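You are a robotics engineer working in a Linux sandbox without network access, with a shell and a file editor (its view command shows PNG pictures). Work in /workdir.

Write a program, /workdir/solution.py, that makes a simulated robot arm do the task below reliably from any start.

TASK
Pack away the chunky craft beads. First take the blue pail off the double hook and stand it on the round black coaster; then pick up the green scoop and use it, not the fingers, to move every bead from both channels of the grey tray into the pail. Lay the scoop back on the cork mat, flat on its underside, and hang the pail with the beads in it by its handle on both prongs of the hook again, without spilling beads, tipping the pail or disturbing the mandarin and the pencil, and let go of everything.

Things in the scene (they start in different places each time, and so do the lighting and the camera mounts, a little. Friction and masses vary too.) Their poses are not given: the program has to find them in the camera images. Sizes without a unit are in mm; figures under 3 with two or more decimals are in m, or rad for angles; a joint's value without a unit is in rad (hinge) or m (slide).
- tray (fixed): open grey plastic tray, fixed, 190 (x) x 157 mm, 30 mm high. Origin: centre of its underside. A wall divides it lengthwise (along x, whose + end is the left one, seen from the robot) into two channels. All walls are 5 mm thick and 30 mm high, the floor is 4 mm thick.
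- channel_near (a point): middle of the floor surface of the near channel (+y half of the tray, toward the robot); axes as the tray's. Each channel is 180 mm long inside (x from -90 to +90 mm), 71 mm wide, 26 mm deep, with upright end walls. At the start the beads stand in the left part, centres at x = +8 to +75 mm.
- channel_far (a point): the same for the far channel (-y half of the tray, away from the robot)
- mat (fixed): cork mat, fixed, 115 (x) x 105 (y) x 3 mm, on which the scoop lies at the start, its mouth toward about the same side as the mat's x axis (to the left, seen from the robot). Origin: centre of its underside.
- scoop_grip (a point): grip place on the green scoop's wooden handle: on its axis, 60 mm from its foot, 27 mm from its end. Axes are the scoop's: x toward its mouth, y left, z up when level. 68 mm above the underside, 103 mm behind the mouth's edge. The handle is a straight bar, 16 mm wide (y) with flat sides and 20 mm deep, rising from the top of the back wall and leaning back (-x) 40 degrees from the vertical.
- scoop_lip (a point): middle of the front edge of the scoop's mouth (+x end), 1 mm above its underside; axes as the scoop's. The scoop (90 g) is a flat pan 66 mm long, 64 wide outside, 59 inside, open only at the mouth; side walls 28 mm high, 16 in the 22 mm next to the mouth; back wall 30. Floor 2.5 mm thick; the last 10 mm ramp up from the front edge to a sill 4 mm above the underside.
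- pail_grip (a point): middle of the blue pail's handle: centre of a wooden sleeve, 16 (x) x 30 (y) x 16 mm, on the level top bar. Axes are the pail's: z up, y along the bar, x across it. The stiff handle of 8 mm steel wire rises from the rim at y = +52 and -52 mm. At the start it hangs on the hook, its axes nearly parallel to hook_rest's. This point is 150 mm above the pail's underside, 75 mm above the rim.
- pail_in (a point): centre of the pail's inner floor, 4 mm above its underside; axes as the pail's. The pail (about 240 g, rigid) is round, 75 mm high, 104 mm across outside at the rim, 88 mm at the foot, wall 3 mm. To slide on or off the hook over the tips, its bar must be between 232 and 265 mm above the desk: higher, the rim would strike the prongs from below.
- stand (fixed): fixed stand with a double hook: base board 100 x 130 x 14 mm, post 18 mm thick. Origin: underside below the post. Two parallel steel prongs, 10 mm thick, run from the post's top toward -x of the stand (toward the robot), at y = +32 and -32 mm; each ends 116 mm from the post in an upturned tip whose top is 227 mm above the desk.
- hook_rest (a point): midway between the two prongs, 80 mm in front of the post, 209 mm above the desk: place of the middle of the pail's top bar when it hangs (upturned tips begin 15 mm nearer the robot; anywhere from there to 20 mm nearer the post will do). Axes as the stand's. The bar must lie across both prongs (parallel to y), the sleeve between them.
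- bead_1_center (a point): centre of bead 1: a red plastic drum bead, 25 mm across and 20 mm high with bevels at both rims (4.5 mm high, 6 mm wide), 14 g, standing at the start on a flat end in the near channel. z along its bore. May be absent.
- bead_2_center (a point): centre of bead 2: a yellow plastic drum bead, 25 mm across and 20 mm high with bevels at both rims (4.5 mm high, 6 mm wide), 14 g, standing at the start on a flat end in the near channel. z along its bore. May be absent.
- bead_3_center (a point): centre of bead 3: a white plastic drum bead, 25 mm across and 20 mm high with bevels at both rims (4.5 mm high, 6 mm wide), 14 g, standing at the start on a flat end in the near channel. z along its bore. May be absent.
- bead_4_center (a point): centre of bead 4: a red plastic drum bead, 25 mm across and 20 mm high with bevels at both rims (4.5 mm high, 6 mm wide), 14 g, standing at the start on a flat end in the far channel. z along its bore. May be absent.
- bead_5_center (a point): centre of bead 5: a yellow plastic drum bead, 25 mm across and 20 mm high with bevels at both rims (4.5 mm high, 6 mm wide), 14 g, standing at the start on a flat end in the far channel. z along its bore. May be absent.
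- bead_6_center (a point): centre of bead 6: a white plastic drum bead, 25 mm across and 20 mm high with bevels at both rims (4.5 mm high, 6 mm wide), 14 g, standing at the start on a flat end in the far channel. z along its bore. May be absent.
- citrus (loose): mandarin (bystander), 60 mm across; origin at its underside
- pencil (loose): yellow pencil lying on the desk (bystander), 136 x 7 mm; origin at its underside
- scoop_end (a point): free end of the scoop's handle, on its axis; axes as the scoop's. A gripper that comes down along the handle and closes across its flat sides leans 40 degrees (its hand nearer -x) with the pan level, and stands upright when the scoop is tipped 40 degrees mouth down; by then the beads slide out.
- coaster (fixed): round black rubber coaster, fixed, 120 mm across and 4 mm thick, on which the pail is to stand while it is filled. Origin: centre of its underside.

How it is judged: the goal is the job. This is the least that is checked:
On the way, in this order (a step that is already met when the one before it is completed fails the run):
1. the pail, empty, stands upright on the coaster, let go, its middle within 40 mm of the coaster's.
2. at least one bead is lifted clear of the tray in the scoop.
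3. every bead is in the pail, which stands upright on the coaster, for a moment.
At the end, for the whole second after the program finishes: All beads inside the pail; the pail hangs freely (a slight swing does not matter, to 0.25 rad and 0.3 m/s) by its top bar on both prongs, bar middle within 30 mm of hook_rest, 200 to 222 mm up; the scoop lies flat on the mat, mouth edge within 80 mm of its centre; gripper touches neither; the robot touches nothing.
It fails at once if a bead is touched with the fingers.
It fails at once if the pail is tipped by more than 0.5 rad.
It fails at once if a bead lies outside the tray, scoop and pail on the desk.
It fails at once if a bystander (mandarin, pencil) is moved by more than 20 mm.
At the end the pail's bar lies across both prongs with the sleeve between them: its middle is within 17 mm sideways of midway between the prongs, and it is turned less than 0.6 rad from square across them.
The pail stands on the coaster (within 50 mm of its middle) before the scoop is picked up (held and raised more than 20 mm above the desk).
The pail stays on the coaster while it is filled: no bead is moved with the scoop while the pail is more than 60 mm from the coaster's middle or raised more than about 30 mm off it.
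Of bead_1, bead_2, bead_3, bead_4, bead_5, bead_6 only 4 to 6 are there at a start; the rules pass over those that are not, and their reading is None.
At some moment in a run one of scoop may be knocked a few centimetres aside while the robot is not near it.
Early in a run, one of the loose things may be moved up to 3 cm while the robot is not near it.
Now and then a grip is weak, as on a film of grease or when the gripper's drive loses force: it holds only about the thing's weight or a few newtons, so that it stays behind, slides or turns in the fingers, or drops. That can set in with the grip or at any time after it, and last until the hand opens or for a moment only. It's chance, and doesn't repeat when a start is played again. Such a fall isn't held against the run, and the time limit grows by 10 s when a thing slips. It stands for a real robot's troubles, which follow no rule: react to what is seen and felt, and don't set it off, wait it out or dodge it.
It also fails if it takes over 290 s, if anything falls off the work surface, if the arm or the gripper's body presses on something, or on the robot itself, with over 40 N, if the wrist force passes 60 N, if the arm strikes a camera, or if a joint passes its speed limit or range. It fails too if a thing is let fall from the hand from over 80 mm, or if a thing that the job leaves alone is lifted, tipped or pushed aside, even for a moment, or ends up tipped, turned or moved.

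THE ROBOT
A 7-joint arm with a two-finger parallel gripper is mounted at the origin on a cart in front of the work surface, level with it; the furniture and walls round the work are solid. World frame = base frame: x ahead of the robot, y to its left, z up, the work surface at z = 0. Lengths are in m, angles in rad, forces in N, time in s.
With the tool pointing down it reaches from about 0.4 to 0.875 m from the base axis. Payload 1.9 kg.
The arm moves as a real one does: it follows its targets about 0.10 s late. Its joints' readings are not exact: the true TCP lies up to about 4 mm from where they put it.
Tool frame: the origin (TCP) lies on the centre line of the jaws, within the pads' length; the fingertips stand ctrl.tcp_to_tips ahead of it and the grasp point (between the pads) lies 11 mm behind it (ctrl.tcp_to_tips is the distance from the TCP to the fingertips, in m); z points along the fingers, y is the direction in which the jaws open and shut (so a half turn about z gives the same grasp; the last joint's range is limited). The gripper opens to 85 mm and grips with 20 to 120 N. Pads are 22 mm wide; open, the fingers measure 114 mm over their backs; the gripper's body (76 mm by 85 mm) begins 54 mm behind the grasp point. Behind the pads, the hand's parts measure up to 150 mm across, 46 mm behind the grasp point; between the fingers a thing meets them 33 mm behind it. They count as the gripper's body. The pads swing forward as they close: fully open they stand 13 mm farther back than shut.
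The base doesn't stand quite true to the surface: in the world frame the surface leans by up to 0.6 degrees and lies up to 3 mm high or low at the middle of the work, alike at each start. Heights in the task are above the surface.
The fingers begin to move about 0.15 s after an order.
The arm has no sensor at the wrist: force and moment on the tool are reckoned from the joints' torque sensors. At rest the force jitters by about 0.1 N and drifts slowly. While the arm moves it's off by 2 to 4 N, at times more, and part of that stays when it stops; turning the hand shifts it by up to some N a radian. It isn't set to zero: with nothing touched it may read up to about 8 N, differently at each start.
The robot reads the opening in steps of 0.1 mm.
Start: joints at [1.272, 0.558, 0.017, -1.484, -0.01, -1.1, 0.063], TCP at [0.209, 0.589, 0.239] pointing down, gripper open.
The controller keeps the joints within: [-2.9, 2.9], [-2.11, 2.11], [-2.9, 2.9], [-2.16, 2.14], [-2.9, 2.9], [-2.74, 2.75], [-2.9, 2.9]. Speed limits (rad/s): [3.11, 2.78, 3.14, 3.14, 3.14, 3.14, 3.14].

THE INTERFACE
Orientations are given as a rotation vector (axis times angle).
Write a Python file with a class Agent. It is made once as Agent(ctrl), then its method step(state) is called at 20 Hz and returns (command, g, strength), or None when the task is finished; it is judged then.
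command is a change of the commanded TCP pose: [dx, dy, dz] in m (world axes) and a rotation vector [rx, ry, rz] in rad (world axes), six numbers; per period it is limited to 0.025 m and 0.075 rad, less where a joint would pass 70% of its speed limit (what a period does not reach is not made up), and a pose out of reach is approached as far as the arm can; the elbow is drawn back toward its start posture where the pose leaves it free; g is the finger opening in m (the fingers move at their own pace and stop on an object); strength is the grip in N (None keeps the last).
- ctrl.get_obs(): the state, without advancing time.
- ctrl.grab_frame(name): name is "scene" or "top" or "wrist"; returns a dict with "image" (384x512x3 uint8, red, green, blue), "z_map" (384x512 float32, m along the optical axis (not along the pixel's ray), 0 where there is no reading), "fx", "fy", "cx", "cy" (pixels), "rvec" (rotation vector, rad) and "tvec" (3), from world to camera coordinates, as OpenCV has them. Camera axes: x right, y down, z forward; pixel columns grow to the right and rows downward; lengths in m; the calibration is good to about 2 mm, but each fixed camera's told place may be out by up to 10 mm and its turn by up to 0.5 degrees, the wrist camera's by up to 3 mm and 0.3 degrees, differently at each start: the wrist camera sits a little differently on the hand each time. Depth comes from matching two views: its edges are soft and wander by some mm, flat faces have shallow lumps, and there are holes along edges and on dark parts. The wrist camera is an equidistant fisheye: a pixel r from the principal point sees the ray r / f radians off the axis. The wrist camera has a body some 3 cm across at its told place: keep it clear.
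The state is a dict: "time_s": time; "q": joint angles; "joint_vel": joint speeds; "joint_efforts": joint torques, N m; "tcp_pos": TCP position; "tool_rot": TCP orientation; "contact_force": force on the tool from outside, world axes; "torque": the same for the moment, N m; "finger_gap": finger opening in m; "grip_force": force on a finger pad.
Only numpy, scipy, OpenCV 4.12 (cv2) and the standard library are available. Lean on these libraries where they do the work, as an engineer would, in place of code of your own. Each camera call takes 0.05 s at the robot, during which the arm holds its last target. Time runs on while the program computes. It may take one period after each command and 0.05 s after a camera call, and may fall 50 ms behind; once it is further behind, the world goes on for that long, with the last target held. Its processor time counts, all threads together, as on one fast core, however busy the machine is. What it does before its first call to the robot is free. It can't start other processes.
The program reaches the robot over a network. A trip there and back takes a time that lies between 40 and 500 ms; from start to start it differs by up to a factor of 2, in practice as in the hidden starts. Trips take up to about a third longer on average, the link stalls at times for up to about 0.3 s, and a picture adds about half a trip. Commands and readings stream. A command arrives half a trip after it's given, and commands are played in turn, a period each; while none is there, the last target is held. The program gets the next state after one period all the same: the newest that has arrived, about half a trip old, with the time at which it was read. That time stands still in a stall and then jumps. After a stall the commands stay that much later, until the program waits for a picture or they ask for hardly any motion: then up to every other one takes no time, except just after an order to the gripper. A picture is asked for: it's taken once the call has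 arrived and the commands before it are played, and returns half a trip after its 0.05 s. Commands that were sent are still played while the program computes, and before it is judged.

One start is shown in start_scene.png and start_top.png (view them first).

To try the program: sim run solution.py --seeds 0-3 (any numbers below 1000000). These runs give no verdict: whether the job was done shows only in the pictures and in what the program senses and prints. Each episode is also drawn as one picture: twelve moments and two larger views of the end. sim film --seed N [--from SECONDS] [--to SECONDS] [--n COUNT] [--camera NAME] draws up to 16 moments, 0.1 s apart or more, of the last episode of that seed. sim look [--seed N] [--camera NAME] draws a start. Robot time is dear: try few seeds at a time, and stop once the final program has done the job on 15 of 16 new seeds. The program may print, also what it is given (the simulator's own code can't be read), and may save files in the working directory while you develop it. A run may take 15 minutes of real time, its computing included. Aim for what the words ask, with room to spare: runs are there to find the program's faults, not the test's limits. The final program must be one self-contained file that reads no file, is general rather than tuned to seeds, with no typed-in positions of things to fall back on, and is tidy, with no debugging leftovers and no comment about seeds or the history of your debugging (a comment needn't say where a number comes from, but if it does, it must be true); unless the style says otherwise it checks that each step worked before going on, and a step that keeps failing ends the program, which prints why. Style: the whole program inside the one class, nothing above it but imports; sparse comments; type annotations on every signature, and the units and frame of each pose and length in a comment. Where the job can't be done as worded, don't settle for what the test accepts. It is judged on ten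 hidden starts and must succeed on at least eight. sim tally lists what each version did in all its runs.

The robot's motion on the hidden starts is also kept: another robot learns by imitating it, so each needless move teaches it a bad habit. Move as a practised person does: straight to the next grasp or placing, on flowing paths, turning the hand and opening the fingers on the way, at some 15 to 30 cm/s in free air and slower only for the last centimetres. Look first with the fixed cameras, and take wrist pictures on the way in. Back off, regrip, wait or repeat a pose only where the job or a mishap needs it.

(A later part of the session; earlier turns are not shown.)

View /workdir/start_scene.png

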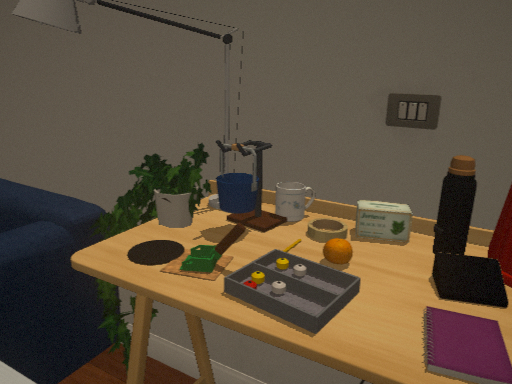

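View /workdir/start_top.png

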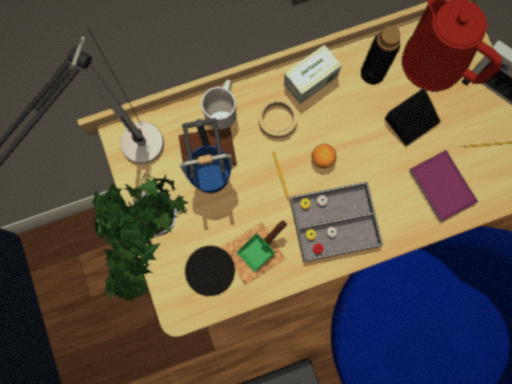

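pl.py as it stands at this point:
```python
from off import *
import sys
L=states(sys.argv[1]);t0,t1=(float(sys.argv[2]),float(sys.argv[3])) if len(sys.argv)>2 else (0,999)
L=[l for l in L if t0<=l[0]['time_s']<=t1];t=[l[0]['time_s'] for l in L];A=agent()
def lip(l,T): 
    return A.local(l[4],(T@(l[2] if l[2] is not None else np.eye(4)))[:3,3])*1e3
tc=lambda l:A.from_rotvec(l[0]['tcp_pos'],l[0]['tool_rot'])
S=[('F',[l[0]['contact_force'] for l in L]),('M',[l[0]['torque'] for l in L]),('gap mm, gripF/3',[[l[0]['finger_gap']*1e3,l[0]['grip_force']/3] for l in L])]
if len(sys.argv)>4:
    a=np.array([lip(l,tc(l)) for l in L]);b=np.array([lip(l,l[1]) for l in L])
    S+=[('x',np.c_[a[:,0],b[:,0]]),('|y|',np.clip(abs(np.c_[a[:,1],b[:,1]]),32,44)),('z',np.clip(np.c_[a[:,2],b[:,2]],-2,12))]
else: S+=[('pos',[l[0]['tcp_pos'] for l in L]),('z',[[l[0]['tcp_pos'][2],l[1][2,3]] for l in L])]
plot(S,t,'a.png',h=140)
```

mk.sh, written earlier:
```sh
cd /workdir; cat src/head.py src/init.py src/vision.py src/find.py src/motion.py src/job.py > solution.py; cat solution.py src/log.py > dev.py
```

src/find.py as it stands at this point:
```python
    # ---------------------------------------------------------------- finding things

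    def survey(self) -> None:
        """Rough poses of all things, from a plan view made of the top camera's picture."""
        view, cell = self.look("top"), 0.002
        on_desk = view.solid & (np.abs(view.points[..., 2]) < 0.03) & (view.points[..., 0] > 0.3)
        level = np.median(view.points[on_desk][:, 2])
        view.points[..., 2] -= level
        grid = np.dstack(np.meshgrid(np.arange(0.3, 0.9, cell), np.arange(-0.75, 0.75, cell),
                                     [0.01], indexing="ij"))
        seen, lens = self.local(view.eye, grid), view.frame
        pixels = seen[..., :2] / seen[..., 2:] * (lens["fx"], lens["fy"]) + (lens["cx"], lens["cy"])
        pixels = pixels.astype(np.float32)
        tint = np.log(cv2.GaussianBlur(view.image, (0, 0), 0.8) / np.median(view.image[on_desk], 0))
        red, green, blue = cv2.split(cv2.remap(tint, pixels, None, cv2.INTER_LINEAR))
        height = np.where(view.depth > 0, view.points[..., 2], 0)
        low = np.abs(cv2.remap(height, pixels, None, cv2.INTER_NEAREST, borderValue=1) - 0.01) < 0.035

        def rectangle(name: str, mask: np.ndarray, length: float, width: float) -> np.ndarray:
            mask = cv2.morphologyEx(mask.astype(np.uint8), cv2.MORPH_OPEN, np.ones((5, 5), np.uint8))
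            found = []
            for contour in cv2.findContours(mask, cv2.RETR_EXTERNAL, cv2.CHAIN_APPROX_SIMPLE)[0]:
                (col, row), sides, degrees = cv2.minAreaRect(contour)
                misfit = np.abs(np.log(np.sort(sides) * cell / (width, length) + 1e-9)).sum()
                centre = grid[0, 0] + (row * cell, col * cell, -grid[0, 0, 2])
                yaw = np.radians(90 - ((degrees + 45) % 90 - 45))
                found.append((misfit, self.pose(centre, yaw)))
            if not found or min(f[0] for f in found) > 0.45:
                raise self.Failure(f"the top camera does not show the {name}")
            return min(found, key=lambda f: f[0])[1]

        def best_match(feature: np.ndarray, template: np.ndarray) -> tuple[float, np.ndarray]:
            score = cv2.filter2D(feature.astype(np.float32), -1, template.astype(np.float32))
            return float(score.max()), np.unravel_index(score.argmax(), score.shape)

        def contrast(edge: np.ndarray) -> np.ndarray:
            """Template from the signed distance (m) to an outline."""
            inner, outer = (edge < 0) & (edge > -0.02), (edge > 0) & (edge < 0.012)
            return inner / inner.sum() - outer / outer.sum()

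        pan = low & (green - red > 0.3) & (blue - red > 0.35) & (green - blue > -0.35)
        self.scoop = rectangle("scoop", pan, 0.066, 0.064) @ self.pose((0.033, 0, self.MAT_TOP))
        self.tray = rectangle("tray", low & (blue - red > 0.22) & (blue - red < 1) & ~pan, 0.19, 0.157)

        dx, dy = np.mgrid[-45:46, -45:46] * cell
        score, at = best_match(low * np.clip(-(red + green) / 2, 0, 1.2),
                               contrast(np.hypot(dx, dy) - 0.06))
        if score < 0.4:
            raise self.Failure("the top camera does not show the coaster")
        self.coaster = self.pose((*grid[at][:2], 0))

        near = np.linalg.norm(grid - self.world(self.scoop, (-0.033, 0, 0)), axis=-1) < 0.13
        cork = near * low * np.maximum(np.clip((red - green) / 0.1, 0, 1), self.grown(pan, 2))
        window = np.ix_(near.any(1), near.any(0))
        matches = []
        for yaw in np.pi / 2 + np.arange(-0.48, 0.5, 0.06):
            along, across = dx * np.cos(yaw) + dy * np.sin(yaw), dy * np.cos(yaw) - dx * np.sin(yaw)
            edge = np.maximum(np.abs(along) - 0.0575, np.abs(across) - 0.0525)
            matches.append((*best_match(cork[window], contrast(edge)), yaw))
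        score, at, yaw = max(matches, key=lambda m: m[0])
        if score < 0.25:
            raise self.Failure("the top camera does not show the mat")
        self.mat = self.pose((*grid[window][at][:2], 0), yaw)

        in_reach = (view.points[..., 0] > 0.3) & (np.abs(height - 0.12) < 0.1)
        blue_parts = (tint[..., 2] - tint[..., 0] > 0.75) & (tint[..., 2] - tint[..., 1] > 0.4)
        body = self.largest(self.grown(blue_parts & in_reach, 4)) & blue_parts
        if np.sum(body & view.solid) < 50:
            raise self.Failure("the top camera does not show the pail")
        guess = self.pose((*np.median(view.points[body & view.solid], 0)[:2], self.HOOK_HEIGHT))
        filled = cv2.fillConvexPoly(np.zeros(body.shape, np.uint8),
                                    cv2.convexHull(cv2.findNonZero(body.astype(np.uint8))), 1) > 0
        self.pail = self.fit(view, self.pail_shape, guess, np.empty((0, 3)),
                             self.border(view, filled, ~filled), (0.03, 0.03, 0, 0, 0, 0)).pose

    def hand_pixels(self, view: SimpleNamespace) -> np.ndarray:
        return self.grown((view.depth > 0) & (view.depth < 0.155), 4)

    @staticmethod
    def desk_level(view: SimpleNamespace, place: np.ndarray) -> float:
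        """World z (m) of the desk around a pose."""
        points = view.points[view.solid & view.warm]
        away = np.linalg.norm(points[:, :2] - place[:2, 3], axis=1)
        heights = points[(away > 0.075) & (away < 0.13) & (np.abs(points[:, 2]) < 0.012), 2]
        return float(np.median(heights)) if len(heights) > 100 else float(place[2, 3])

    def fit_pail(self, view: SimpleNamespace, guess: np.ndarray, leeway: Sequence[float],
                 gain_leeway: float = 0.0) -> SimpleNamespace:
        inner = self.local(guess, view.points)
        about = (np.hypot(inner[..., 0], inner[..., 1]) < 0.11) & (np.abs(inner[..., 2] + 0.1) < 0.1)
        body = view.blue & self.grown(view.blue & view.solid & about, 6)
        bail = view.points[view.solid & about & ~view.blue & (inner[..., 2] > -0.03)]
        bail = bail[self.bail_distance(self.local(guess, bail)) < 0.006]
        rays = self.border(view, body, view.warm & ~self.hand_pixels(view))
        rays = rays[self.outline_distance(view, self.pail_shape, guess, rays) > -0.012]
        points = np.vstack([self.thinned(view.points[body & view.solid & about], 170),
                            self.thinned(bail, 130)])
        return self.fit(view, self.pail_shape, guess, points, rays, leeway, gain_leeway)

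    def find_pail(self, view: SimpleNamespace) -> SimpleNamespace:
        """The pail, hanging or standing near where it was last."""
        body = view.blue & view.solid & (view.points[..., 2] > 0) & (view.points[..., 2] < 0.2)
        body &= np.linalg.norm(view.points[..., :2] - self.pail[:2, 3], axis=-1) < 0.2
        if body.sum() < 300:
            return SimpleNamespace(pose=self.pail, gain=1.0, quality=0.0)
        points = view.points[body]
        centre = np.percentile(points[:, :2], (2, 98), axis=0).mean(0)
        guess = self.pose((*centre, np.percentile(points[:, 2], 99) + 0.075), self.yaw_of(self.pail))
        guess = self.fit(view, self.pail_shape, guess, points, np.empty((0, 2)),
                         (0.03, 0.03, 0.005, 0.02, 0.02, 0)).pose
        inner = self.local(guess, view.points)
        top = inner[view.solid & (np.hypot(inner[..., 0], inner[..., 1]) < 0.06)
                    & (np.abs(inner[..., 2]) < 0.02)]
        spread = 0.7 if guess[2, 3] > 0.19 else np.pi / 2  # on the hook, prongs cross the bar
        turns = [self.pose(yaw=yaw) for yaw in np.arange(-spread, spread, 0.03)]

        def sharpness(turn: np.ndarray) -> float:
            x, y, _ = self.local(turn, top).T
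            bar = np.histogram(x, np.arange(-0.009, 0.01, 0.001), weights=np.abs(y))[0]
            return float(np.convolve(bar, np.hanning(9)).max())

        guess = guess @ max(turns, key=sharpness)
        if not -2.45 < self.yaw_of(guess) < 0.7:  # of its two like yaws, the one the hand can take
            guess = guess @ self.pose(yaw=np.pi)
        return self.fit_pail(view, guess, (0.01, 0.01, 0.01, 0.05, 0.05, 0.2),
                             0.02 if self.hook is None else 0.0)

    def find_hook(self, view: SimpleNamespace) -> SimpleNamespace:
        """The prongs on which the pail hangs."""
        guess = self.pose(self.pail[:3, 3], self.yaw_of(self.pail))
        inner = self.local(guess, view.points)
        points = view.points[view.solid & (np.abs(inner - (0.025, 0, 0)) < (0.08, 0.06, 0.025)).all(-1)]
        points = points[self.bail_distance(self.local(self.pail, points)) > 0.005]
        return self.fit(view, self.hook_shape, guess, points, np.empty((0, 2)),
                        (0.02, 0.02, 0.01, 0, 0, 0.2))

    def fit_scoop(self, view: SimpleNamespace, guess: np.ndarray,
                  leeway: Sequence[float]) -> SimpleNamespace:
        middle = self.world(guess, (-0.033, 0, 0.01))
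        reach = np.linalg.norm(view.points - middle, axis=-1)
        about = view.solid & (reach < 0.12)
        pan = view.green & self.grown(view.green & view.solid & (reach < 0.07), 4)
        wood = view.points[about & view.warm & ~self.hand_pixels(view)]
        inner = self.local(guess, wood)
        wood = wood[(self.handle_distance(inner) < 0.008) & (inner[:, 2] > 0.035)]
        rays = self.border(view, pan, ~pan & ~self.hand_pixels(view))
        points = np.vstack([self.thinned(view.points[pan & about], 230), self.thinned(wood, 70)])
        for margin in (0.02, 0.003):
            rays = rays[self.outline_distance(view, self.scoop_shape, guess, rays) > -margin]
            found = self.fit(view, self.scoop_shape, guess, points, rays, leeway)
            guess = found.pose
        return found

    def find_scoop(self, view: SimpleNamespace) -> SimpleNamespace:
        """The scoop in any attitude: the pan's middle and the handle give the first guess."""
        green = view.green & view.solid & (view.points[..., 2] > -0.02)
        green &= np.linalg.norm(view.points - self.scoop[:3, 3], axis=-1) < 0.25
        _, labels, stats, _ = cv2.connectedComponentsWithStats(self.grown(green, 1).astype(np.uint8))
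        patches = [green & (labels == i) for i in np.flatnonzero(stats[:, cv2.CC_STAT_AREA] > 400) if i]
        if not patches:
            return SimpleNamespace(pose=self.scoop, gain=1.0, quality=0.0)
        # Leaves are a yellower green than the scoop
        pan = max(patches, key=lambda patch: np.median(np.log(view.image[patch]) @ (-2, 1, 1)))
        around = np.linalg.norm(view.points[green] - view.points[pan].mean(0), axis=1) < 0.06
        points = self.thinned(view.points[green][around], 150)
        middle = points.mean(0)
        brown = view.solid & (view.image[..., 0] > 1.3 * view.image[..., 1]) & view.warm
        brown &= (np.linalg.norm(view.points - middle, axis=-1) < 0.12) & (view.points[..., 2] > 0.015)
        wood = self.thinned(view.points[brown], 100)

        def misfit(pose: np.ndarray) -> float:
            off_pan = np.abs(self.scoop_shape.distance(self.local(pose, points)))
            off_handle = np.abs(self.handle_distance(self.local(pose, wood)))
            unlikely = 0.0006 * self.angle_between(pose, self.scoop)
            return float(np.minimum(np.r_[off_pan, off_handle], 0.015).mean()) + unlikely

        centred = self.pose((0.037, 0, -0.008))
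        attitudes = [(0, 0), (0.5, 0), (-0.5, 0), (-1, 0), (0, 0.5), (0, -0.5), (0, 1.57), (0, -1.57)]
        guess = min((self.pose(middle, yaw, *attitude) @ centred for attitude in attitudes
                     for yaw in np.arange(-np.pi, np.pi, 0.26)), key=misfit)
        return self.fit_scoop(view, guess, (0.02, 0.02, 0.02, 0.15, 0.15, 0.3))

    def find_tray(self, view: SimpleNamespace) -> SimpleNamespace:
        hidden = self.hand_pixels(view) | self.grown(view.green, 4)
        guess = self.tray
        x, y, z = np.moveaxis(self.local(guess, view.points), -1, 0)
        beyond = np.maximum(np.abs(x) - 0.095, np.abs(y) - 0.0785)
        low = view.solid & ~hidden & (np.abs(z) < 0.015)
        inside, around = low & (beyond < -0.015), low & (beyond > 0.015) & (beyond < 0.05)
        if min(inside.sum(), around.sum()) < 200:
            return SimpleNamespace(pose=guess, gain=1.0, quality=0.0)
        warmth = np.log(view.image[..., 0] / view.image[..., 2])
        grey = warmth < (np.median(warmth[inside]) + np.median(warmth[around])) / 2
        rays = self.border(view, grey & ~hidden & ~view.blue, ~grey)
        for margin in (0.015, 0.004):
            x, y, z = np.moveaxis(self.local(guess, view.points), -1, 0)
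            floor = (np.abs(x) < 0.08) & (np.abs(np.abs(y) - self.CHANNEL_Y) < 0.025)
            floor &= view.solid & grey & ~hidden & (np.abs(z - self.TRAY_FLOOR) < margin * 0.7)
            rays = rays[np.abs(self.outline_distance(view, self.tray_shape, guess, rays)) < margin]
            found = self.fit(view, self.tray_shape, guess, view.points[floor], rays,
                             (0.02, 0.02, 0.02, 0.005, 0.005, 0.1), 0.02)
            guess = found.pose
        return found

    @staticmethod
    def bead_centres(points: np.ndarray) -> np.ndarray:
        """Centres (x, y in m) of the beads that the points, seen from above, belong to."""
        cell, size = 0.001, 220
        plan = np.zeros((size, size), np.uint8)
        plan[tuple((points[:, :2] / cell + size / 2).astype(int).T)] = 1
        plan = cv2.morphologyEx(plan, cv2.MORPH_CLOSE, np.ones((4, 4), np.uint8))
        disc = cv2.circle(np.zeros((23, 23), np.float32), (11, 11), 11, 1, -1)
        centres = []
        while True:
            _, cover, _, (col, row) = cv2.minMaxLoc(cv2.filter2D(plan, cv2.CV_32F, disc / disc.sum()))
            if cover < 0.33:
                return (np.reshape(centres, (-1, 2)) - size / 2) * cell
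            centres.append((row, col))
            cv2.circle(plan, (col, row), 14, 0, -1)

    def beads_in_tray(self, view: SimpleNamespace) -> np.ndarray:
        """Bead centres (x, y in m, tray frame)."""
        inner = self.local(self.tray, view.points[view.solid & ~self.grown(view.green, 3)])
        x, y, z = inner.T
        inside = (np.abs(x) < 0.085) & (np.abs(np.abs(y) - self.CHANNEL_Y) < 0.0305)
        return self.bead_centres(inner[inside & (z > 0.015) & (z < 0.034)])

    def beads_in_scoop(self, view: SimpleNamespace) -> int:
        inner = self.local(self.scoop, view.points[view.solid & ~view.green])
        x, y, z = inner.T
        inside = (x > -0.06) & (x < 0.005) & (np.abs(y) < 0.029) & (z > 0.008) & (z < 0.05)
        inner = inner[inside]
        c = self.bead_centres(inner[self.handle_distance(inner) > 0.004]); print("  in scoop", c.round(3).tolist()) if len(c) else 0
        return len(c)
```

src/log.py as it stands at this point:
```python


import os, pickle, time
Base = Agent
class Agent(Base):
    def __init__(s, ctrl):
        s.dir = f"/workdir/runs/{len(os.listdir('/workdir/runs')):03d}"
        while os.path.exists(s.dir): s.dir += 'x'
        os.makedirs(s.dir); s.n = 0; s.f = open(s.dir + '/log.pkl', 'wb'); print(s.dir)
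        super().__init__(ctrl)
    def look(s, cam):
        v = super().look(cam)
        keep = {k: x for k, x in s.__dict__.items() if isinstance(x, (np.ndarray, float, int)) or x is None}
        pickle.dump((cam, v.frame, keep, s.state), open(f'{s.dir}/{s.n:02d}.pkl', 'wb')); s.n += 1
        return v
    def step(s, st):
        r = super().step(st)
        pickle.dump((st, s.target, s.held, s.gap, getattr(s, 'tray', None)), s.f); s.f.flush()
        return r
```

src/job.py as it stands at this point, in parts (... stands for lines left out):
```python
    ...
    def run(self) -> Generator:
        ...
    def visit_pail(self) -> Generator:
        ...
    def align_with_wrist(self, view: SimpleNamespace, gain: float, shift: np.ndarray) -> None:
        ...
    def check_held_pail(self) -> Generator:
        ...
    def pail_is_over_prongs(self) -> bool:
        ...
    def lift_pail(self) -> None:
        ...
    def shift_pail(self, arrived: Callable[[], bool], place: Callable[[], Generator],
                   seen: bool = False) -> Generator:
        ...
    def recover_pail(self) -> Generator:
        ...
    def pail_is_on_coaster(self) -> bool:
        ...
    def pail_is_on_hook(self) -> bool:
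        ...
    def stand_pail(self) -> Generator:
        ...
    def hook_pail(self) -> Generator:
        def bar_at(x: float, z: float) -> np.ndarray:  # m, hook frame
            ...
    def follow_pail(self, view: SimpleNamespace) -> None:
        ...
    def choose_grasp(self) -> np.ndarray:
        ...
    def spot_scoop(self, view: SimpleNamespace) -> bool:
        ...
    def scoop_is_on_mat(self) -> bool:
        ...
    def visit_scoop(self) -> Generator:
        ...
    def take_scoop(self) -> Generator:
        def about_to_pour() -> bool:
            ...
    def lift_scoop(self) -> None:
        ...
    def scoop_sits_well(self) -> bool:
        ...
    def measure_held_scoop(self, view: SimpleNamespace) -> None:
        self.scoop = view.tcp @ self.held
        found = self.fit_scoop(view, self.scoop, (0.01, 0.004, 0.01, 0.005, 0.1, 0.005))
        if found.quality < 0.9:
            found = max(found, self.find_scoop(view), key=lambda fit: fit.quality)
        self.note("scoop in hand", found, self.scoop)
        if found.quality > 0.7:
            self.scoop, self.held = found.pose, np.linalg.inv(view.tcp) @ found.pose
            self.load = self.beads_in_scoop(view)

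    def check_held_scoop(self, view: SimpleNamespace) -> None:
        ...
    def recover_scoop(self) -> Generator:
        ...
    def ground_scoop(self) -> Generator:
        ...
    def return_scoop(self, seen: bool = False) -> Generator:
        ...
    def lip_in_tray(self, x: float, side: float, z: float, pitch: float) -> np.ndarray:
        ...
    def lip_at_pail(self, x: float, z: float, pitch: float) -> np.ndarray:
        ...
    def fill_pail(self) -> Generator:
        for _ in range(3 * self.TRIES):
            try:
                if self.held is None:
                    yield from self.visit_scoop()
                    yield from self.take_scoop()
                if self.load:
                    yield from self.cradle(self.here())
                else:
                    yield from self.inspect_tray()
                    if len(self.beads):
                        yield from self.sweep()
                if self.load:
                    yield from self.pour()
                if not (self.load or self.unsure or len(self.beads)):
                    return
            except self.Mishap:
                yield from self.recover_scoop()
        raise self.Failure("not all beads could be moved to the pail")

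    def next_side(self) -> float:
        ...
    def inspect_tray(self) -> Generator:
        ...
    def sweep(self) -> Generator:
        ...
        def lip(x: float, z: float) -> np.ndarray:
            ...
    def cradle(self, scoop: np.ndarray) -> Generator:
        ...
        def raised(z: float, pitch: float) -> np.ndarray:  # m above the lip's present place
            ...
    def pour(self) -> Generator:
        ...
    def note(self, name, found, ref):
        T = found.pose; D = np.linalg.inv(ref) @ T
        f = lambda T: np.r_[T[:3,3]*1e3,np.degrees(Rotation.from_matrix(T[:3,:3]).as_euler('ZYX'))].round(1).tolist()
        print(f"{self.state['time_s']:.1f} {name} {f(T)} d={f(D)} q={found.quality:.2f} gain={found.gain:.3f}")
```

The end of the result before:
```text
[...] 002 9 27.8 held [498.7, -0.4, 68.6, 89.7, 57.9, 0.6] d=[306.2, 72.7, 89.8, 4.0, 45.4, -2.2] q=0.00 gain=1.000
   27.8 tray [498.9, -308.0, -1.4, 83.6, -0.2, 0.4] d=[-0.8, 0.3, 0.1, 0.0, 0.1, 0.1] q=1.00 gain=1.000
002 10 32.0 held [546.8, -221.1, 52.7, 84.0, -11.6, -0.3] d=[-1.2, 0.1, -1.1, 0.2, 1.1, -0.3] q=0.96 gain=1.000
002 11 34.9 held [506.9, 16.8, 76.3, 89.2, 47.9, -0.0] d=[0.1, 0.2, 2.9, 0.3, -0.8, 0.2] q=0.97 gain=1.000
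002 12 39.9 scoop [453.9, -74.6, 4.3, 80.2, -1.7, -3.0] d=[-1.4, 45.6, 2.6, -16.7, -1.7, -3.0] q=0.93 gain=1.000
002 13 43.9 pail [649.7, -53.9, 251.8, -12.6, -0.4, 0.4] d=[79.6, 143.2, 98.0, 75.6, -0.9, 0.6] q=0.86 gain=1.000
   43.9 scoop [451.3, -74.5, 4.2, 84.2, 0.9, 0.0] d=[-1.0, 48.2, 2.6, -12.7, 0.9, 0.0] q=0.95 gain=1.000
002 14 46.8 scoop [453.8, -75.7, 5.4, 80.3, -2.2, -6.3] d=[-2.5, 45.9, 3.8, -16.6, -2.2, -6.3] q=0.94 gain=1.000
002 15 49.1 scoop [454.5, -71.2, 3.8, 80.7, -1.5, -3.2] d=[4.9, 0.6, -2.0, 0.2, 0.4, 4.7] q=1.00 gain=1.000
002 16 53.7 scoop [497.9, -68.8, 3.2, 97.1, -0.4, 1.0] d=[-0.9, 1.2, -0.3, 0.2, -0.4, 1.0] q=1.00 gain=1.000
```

```bash
cd /workdir; cat > ed.py <<'E'
def sub(f,*pairs):
    s=open(f).read()
    for a,b in pairs:
        assert s.count(a)==1,(f,a,s.count(a))
        s=s.replace(a,b)
    open(f,'w').write(s)
def between(f,a,b,new):
    s=open(f).read();i=s.index(a);j=s.index(b,i);open(f,'w').write(s[:i]+new+s[j:])
E
python3 - <<'E'
from ed import *
sub('src/find.py',
('''    def find_scoop(self, view: SimpleNamespace) -> SimpleNamespace:
        """The scoop in any attitude: the pan's middle and the handle give the first guess."""
''','''    def find_scoop(self, view: SimpleNamespace) -> SimpleNamespace:
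        """The scoop near where it was last: loose in any attitude, or slid and turned in the hand."""
'''),
('''        centred = self.pose((0.037''','''        if self.scoop_in_hand:
            pinch = view.tcp @ self.pose((0, 0, -0.011))
            held = np.linalg.inv(pinch) @ self.scoop
            guesses = (pinch @ self.pose(pitch=turn) @ self.pose((across, 0, along)) @ held
                       for turn in np.arange(-1.0, 1.05, 0.1) for along in np.arange(-0.01, 0.045, 0.01)
                       for across in (-0.008, 0, 0.008))
            return self.fit_scoop(view, min(guesses, key=misfit), self.HELD_LEEWAY)
        centred = self.pose((0.037'''))
s=open('src/find.py').read().replace("def find_scoop(self, view: SimpleNamespace)","def find_scoop(self, view: SimpleNamespace, in_hand: bool = False)").replace("self.scoop_in_hand","in_hand");open('src/find.py','w').write(s)
sub('src/init.py',("\n    def __init__","    # How far the held scoop may be from where it is thought to be (m and rad, its own axes)\n    HELD_LEEWAY = (0.01, 0.004, 0.01, 0.005, 0.1, 0.005)\n\n    def __init__"))
sub('src/job.py',("self.scoop, (0.01, 0.004, 0.01, 0.005, 0.1, 0.005))","self.scoop, self.HELD_LEEWAY)"),("max(found, self.find_scoop(view),","max(found, self.find_scoop(view, in_hand=True),"),("found.quality < 0.9:","found.quality < 0.93:"),
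("if not (self.load or self.unsure or len(self.beads)):","if not (self.load or self.unsure or self.beads is None or len(self.beads)):"))
sub('src/log.py',("        r = super().step(st)\n","""        r = super().step(st)
        w = s.held is not None and not s.firm()
        if w and not getattr(s, 'w', False): print(f"** {st['time_s']:.2f} weak: gap {st['finger_gap']:.4f} force {st['grip_force']:.0f}, {st['time_s']-s.t0:.2f} s after grip")
        if s.held is None: s.t0 = st['time_s']
        s.w = w
"""))
sub('src/job.py',('''print(f"{self.state['time_s']:.1f} {name} {f(T)} d={f(D)} q={found.quality:.2f} gain={found.gain:.3f}")''','''print(f"{self.state['time_s']:.1f} {name} {f(T)} d={f(D)} q={found.quality:.2f}".replace(", "," "))'''))
E
sh mk.sh; cat > go.sh <<'E'
cd /workdir; sim run ${2:-dev.py} --seeds $1 > out_$1.txt; grep -E "^seed.*(ran|stopped)|peaks|runs/|\*\*|slipped|Stopped|Done|jam|load|rror|q=0\.[0-7]|File" out_$1.txt | sed 's/(forces.*limit)//' | tr '\n' '|' | sed 's/|seed/\nseed/g; s/  */ /g'
E
sh go.sh 4-11
```

```text
seed 4: ran (47.21 s, 1.51 s of it while the program computed)| peaks : {'wrist_N': 13.45, 'joint_speed': 0.56}| /workdir/runs/007| load 3| load 0| load 1| load 0| Done.
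seed 5: ran (61.64 s, 1.6 s of it while the program computed)| peaks : {'wrist_N': 45.12, 'joint_speed': 0.62}| /workdir/runs/009| load 3| load 0| load 3| load 0| The scoop slipped or met something.| The scoop slipped or met something.| Done.
seed 6: ran (47.54 s, 1.36 s of it while the program computed)| peaks : {'wrist_N': 16.67, 'joint_speed': 0.59}| /workdir/runs/008| load 2| load 0| load 2| load 0| Done.
seed 7: ran (49.98 s, 1.64 s of it while the program computed)| peaks : {'wrist_N': 16.41, 'joint_speed': 0.56}| /workdir/runs/006| load 3| load 0| load 3| load 0| Done.
seed 8: ran (54.21 s, 1.72 s of it while the program computed)| peaks : {'wrist_N': 14.89, 'joint_speed': 0.66}| /workdir/runs/010| load 2| load 0| load 3| load 0| Done.
seed 9: ran (61.82 s, 2.09 s of it while the program computed)| peaks : {'wrist_N': 31.54, 'joint_speed': 0.68}| /workdir/runs/011| jam -0.0031884967469889016| The scoop slipped or met something.| load 0| load 2| load 0| load 2| load 0| The scoop slipped or met something.| Done.
seed 10: ran (59.61 s, 2.11 s of it while the program computed)| peaks : {'wrist_N': 14.43, 'joint_speed': 0.62}| /workdir/runs/012| load 3| load 0| load 3| load 0| The scoop slipped or met something.| ** 51.33 weak: gap 0.0159 force 13, 0.33 s after grip| Done.
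seed 11: ran (58.3 s, 1.72 s of it while the program computed)| peaks : {'wrist_N': 16.41, 'joint_speed': 0.53}| /workdir/runs/013| load 2| load 0| load 2| load 0| Done.|
```

```bash
cd /workdir; for s in 5 9 10; do awk "/^seed $s: /{p=1;print;next} /^seed/{p=0} p" out_4-11.txt | cut -c5- | grep -vE "standing|peaks"; done; grep -h "in scoop" out_4-11.txt | grep -oE "\[-?0\.[0-9]+," | tr -d '[,' | sort -n | tail -8 | xargs; python3 pl.py 009 36 62; cp a.png c.png;  python3 pl.py 011 15 30 s; python3 -c "
import cv2,numpy as np;cv2.imwrite('a.png',np.vstack([cv2.imread('c.png'),cv2.imread('a.png')]))"
```

View /workdir/a.png

```text
 5: ran (61.64 s, 1.6 s of it while the program computed)
aks (forces smoothed over 0.04 s; joint_speed as a share of its limit): {'wrist_N': 45.12, 'joint_speed': 0.62}
inted:
/workdir/runs/009
4.8 pail [712.4 -76.0 201.0 -6.3 0.9 0.3] d=[1.8 2.9 -8.0 -6.3 0.9 0.3] q=0.82
4.8 hook [712.4 -80.3 203.8 -3.3 0.0 0.0] d=[0.5 -4.3 2.8 3.1 -0.9 -0.3] q=1.00
9.8 pail in hand [551.4 28.6 202.3 -95.7 -0.6 0.4] d=[-0.6 -1.6 2.8 0.3 -0.7 -0.1] q=0.86
9.8 scoop [503.6 -59.2 -0.4 76.1 0.0 -0.0] d=[-4.7 1.8 -3.4 0.8 0.0 -0.0] q=0.94
13.9 scoop [505.8 -50.7 1.6 75.8 -0.5 -0.0] d=[8.8 -0.1 2.0 -0.3 -0.5 -0.0] q=1.00
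17.8 tray [512.4 -309.8 -4.0 82.7 -0.4 0.4] d=[4.0 -0.8 -4.0 0.3 -0.4 0.4] q=1.00
17.8 scoop in hand [475.6 -319.4 53.8 82.2 12.5 -0.2] d=[-0.5 -0.5 1.1 -0.1 -0.1 -0.0] q=1.00
[[0.068, -0.057], [0.058, -0.021], [0.07, 0.055], [0.052, 0.022], [0.015, -0.054], [0.014, 0.019]]
22.1 scoop in hand [486.1 -216.9 53.5 82.9 -12.2 -0.1] d=[-1.3 -0.1 0.0 0.1 0.5 -0.0] q=0.99
  in scoop [[-0.044, -0.016], [-0.018, 0.017], [-0.023, -0.007]]
load 3
25.1 scoop in hand [542.8 35.8 64.8 84.5 51.9 0.7] d=[0.9 -0.2 -0.7 0.0 1.3 0.1] q=0.93
load 0
27.6 tray [512.1 -309.8 -3.6 82.7 -0.4 0.4] d=[-0.0 0.4 0.5 0.0 -0.0 0.1] q=1.00
27.6 scoop in hand [544.6 -331.3 42.7 82.3 10.7 0.8] d=[-0.0 0.1 0.7 -0.0 -1.6 0.0] q=1.00
[[0.014, -0.055], [0.068, -0.058], [0.058, -0.022]]
31.9 scoop in hand [561.5 -223.3 53.3 83.1 -11.9 0.0] d=[-1.1 0.0 -0.1 0.1 0.8 0.0] q=1.00
  in scoop [[-0.045, -0.014], [-0.023, 0.016], [-0.022, -0.016]]
load 3
34.9 scoop in hand [547.0 32.0 68.0 83.8 52.3 0.4] d=[-0.1 -0.3 1.2 -0.0 1.7 0.0] q=0.93
load 0
40.2 pail [550.7 30.4 150.8 -94.4 -0.9 -0.3] d=[6.9 1.1 0.1 2.0 -1.3 -0.5] q=0.87
40.2 scoop [563.2 -87.8 -0.4 97.5 -1.5 2.8] d=[-11.3 -56.4 -2.3 17.8 -1.5 2.8] q=0.93
43.0 scoop [562.2 -79.4 1.4 97.3 -1.9 3.4] d=[8.5 -0.0 1.6 -0.2 -0.4 0.6] q=1.00
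The scoop slipped or met something.
46.3 scoop in hand [552.1 -74.5 10.8 94.6 -0.7 1.4] d=[-1.2 -0.5 0.1 0.0 0.3 0.0] q=1.00
The scoop slipped or met something.
47.9 scoop in hand [562.8 -78.5 33.3 97.3 -1.9 2.9] d=[0.9 -0.1 1.0 -0.1 -0.5 0.0] q=1.00
52.4 pail [549.8 30.6 150.9 -95.1 -0.7 0.1] d=[-0.1 -0.9 0.0 -0.6 0.2 0.3] q=0.91
57.0 pail in hand [646.3 -76.8 251.9 -3.6 -0.5 -0.1] d=[-0.5 -0.2 3.1 0.0 -0.1 -0.0] q=0.82
60.0 pail [716.0 -81.9 203.1 -6.8 -0.3 2.0] d=[3.6 -1.4 -0.7 -3.6 -0.3 2.0] q=0.84
60.0 scoop [509.4 -70.7 -0.4 80.7 -0.6 -1.4] d=[-4.1 -0.4 -2.9 1.0 -0.6 -1.4] q=0.95
Done.
 9: ran (61.82 s, 2.09 s of it while the program computed)
aks (forces smoothed over 0.04 s; joint_speed as a share of its limit): {'wrist_N': 31.54, 'joint_speed': 0.68}
inted:
/workdir/runs/011
4.4 pail [719.1 -89.8 205.7 -10.8 1.1 0.4] d=[-10.2 -2.1 -3.3 -10.8 1.1 0.4] q=0.89
4.4 hook [717.2 -87.2 207.6 -11.7 0.0 0.0] d=[-2.4 2.3 1.8 -0.9 -1.1 -0.4] q=0.98
8.9 pail in hand [528.5 21.8 199.8 -91.9 -0.7 -0.4] d=[0.3 2.5 2.0 0.1 -0.5 -0.5] q=0.87
8.9 scoop [529.0 -52.8 3.4 73.0 0.2 1.1] d=[-2.9 1.6 0.4 0.1 0.2 1.1] q=0.97
12.8 scoop [533.4 -39.9 5.9 73.2 -4.0 -0.3] d=[13.6 -0.4 2.5 0.3 -4.2 -1.5] q=0.92
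16.6 tray [502.1 -310.8 -2.1 94.9 -0.6 0.3] d=[3.1 0.0 -2.1 0.7 -0.6 0.3] q=0.98
16.6 scoop in hand [469.4 -329.0 55.7 94.0 9.4 -0.3] d=[-3.1 -0.7 2.2 0.0 -2.9 -0.0] q=0.92
[[0.017, -0.055], [0.017, 0.019], [0.054, 0.021], [0.072, -0.022]]
jam -0.0031884967469889016
The scoop slipped or met something.
18.9 scoop in hand [460.0 -306.9 3.0 95.4 8.1 1.0] d=[-4.3 -1.0 1.1 -0.0 3.2 0.0] q=1.00
  in scoop [[0.004, -0.022]]
20.5 scoop in hand [457.0 -317.5 49.7 95.6 -13.1 0.7] d=[0.5 0.1 0.7 -0.1 -0.6 -0.1] q=1.00
load 0
21.9 tray [501.5 -308.7 -1.5 94.9 -0.7 0.4] d=[2.1 0.4 0.6 -0.0 -0.1 0.1] q=1.00
21.9 scoop in hand [476.2 -410.6 53.7 94.5 22.4 -0.5] d=[-0.0 0.2 -0.0 -0.1 0.4 -0.0] q=1.00
[[0.07, -0.022], [0.015, 0.019], [0.052, 0.02], [0.015, -0.055]]
26.4 scoop in hand [455.4 -221.6 52.3 95.1 -12.1 0.2] d=[-0.8 -0.4 -0.5 -0.0 0.5 0.0] q=0.99
  in scoop [[-0.046, -0.017], [-0.021, -0.016]]
load 2
29.4 scoop in hand [520.9 19.7 72.9 86.6 50.6 -0.5] d=[0.1 0.1 0.0 -0.0 -0.2 -0.0] q=1.00
load 0
31.7 tray [501.9 -311.2 -2.0 94.9 -0.7 0.4] d=[-2.5 -0.2 -0.5 -0.0 -0.0 0.0] q=1.00
31.7 scoop in hand [538.3 -319.8 43.6 94.8 12.0 0.9] d=[0.1 0.2 -0.2 0.0 0.1 0.1] q=1.00
[[0.017, -0.056], [0.072, -0.023]]
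35.8 scoop in hand [532.0 -217.9 52.9 95.1 -12.0 0.1] d=[-0.6 0.0 -0.3 0.1 0.5 -0.0] q=1.00
  in scoop [[-0.017, 0.015], [-0.017, -0.017]]
load 2
38.8 scoop in hand [522.4 17.0 71.8 86.5 50.5 -0.3] d=[0.5 -0.3 0.5 0.0 -0.6 -0.1] q=1.00
load 0
43.4 pail [520.9 22.4 154.4 -88.5 0.6 -1.5] d=[1.6 -0.8 -0.1 4.8 0.6 -1.5] q=0.98
43.4 scoop [504.1 -99.5 11.6 74.2 -10.5 0.6] d=[-48.7 24.6 7.6 -2.1 -10.5 0.6] q=0.94
45.8 scoop [505.7 -90.6 8.9 75.3 -1.6 1.0] d=[8.4 0.9 -4.3 1.1 9.0 0.6] q=0.87
The scoop slipped or met something.
49.2 scoop in hand [527.2 -54.3 16.1 75.6 -4.8 0.5] d=[9.6 -0.1 8.2 0.1 -5.0 -0.0] q=0.82
53.2 pail [519.5 24.0 154.1 -89.9 -0.1 -0.8] d=[-1.7 -1.4 -0.4 -1.4 -0.6 0.7] q=0.98
57.1 pail in hand [652.0 -75.3 254.1 -11.7 -0.4 0.8] d=[0.6 -0.7 2.1 0.4 -0.2 0.9] q=0.85
60.2 pail [718.2 -87.5 205.3 -12.0 0.4 0.8] d=[1.0 -0.1 -2.3 -0.3 0.4 0.8] q=0.83
60.2 scoop [534.5 -66.1 2.3 78.4 -1.0 -1.7] d=[-9.1 3.0 -1.8 2.1 -1.0 -1.7] q=0.95
Done.
 10: ran (59.61 s, 2.11 s of it while the program computed)
aks (forces smoothed over 0.04 s; joint_speed as a share of its limit): {'wrist_N': 14.43, 'joint_speed': 0.62}
inted:
/workdir/runs/012
4.7 pail [716.1 -102.4 203.5 -4.5 1.3 0.3] d=[-1.9 -5.5 -5.5 -4.5 1.3 0.3] q=0.88
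4.7 hook [712.7 -102.5 204.6 -9.1 0.0 0.0] d=[-3.4 -0.3 1.0 -4.6 -1.3 -0.2] q=1.00
9.8 pail in hand [547.6 28.9 201.8 -97.6 0.6 1.2] d=[-0.1 -2.4 1.8 -0.2 0.7 0.7] q=0.91
9.8 scoop [486.4 -56.1 1.6 80.2 -0.2 -0.5] d=[2.1 2.4 -1.4 1.0 -0.2 -0.5] q=0.95
14.0 scoop [486.4 -54.4 0.2 79.9 -0.1 0.1] d=[1.7 0.2 -1.4 -0.3 0.1 0.6] q=1.00
17.8 tray [496.8 -306.9 -5.4 91.2 -0.5 0.4] d=[3.5 0.3 -5.4 1.2 -0.5 0.4] q=1.00
17.8 scoop in hand [461.3 -320.9 52.8 89.9 12.4 -0.1] d=[-0.3 1.4 -0.1 -0.0 -0.1 0.1] q=1.00
[[0.058, 0.055], [0.014, -0.053], [0.015, 0.02], [0.057, -0.021], [0.068, -0.055], [0.065, 0.019]]
22.0 scoop in hand [456.2 -217.9 52.9 91.3 -11.8 0.1] d=[-0.9 -0.0 -0.6 -0.1 0.7 -0.0] q=1.00
  in scoop [[-0.044, -0.017], [-0.017, -0.017], [-0.016, 0.016]]
load 3
25.1 scoop in hand [539.0 27.3 67.0 82.5 50.7 0.5] d=[0.7 0.7 0.1 0.1 -0.2 -0.0] q=0.92
load 0
27.8 tray [496.6 -307.8 -4.8 91.3 -0.4 0.4] d=[-0.8 0.2 0.7 0.1 0.0 0.1] q=1.00
27.8 scoop in hand [534.2 -319.4 41.3 91.2 11.8 0.7] d=[-0.1 0.1 0.4 0.1 -0.2 0.0] q=1.00
[[0.014, -0.055], [0.057, -0.021], [0.067, -0.057]]
31.9 scoop in hand [532.4 -216.8 53.1 91.5 -12.0 0.0] d=[-0.8 -0.1 -0.3 0.1 0.6 -0.1] q=1.00
  in scoop [[-0.017, -0.017], [-0.017, 0.017], [-0.042, -0.013]]
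load 3
35.0 scoop in hand [540.8 24.2 66.8 82.1 50.4 0.4] d=[0.6 0.1 0.5 -0.0 -0.4 -0.0] q=0.91
load 0
40.2 pail [545.8 27.3 152.0 -94.3 1.2 -0.2] d=[3.3 0.2 0.4 3.9 1.2 -0.2] q=0.95
40.2 scoop [489.5 -64.4 1.0 90.6 -0.6 -0.6] d=[0.0 0.5 -0.1 0.6 -0.6 -0.6] q=0.96
44.4 pail in hand [646.1 -93.9 251.9 -9.9 0.2 1.2] d=[-0.2 -2.0 2.0 -0.0 0.6 1.1] q=0.90
47.3 pail [713.3 -99.2 203.5 -8.3 1.5 0.1] d=[0.1 3.4 -1.1 0.8 1.5 0.1] q=0.82
47.3 scoop [505.0 -23.8 2.6 97.9 -2.1 -1.3] d=[40.5 -15.9 1.1 7.3 -1.6 -0.7] q=0.95
49.3 scoop [507.5 -19.4 2.6 97.5 -1.8 -2.1] d=[4.0 -3.1 -0.3 -0.4 0.3 -0.8] q=1.00
The scoop slipped or met something.
** 51.33 weak: gap 0.0159 force 13, 0.33 s after grip
53.7 scoop [503.1 -19.9 1.5 97.1 -1.4 -0.1] d=[-0.1 2.2 -1.5 0.6 -1.4 -0.1] q=1.00
58.1 scoop [489.0 -64.6 0.2 89.3 -0.5 -0.3] d=[-0.1 1.0 -0.7 -0.7 -0.5 -0.3] q=1.00
Done.
-0.017 -0.017 -0.017 -0.017 -0.017 -0.017 -0.016 0.004
```

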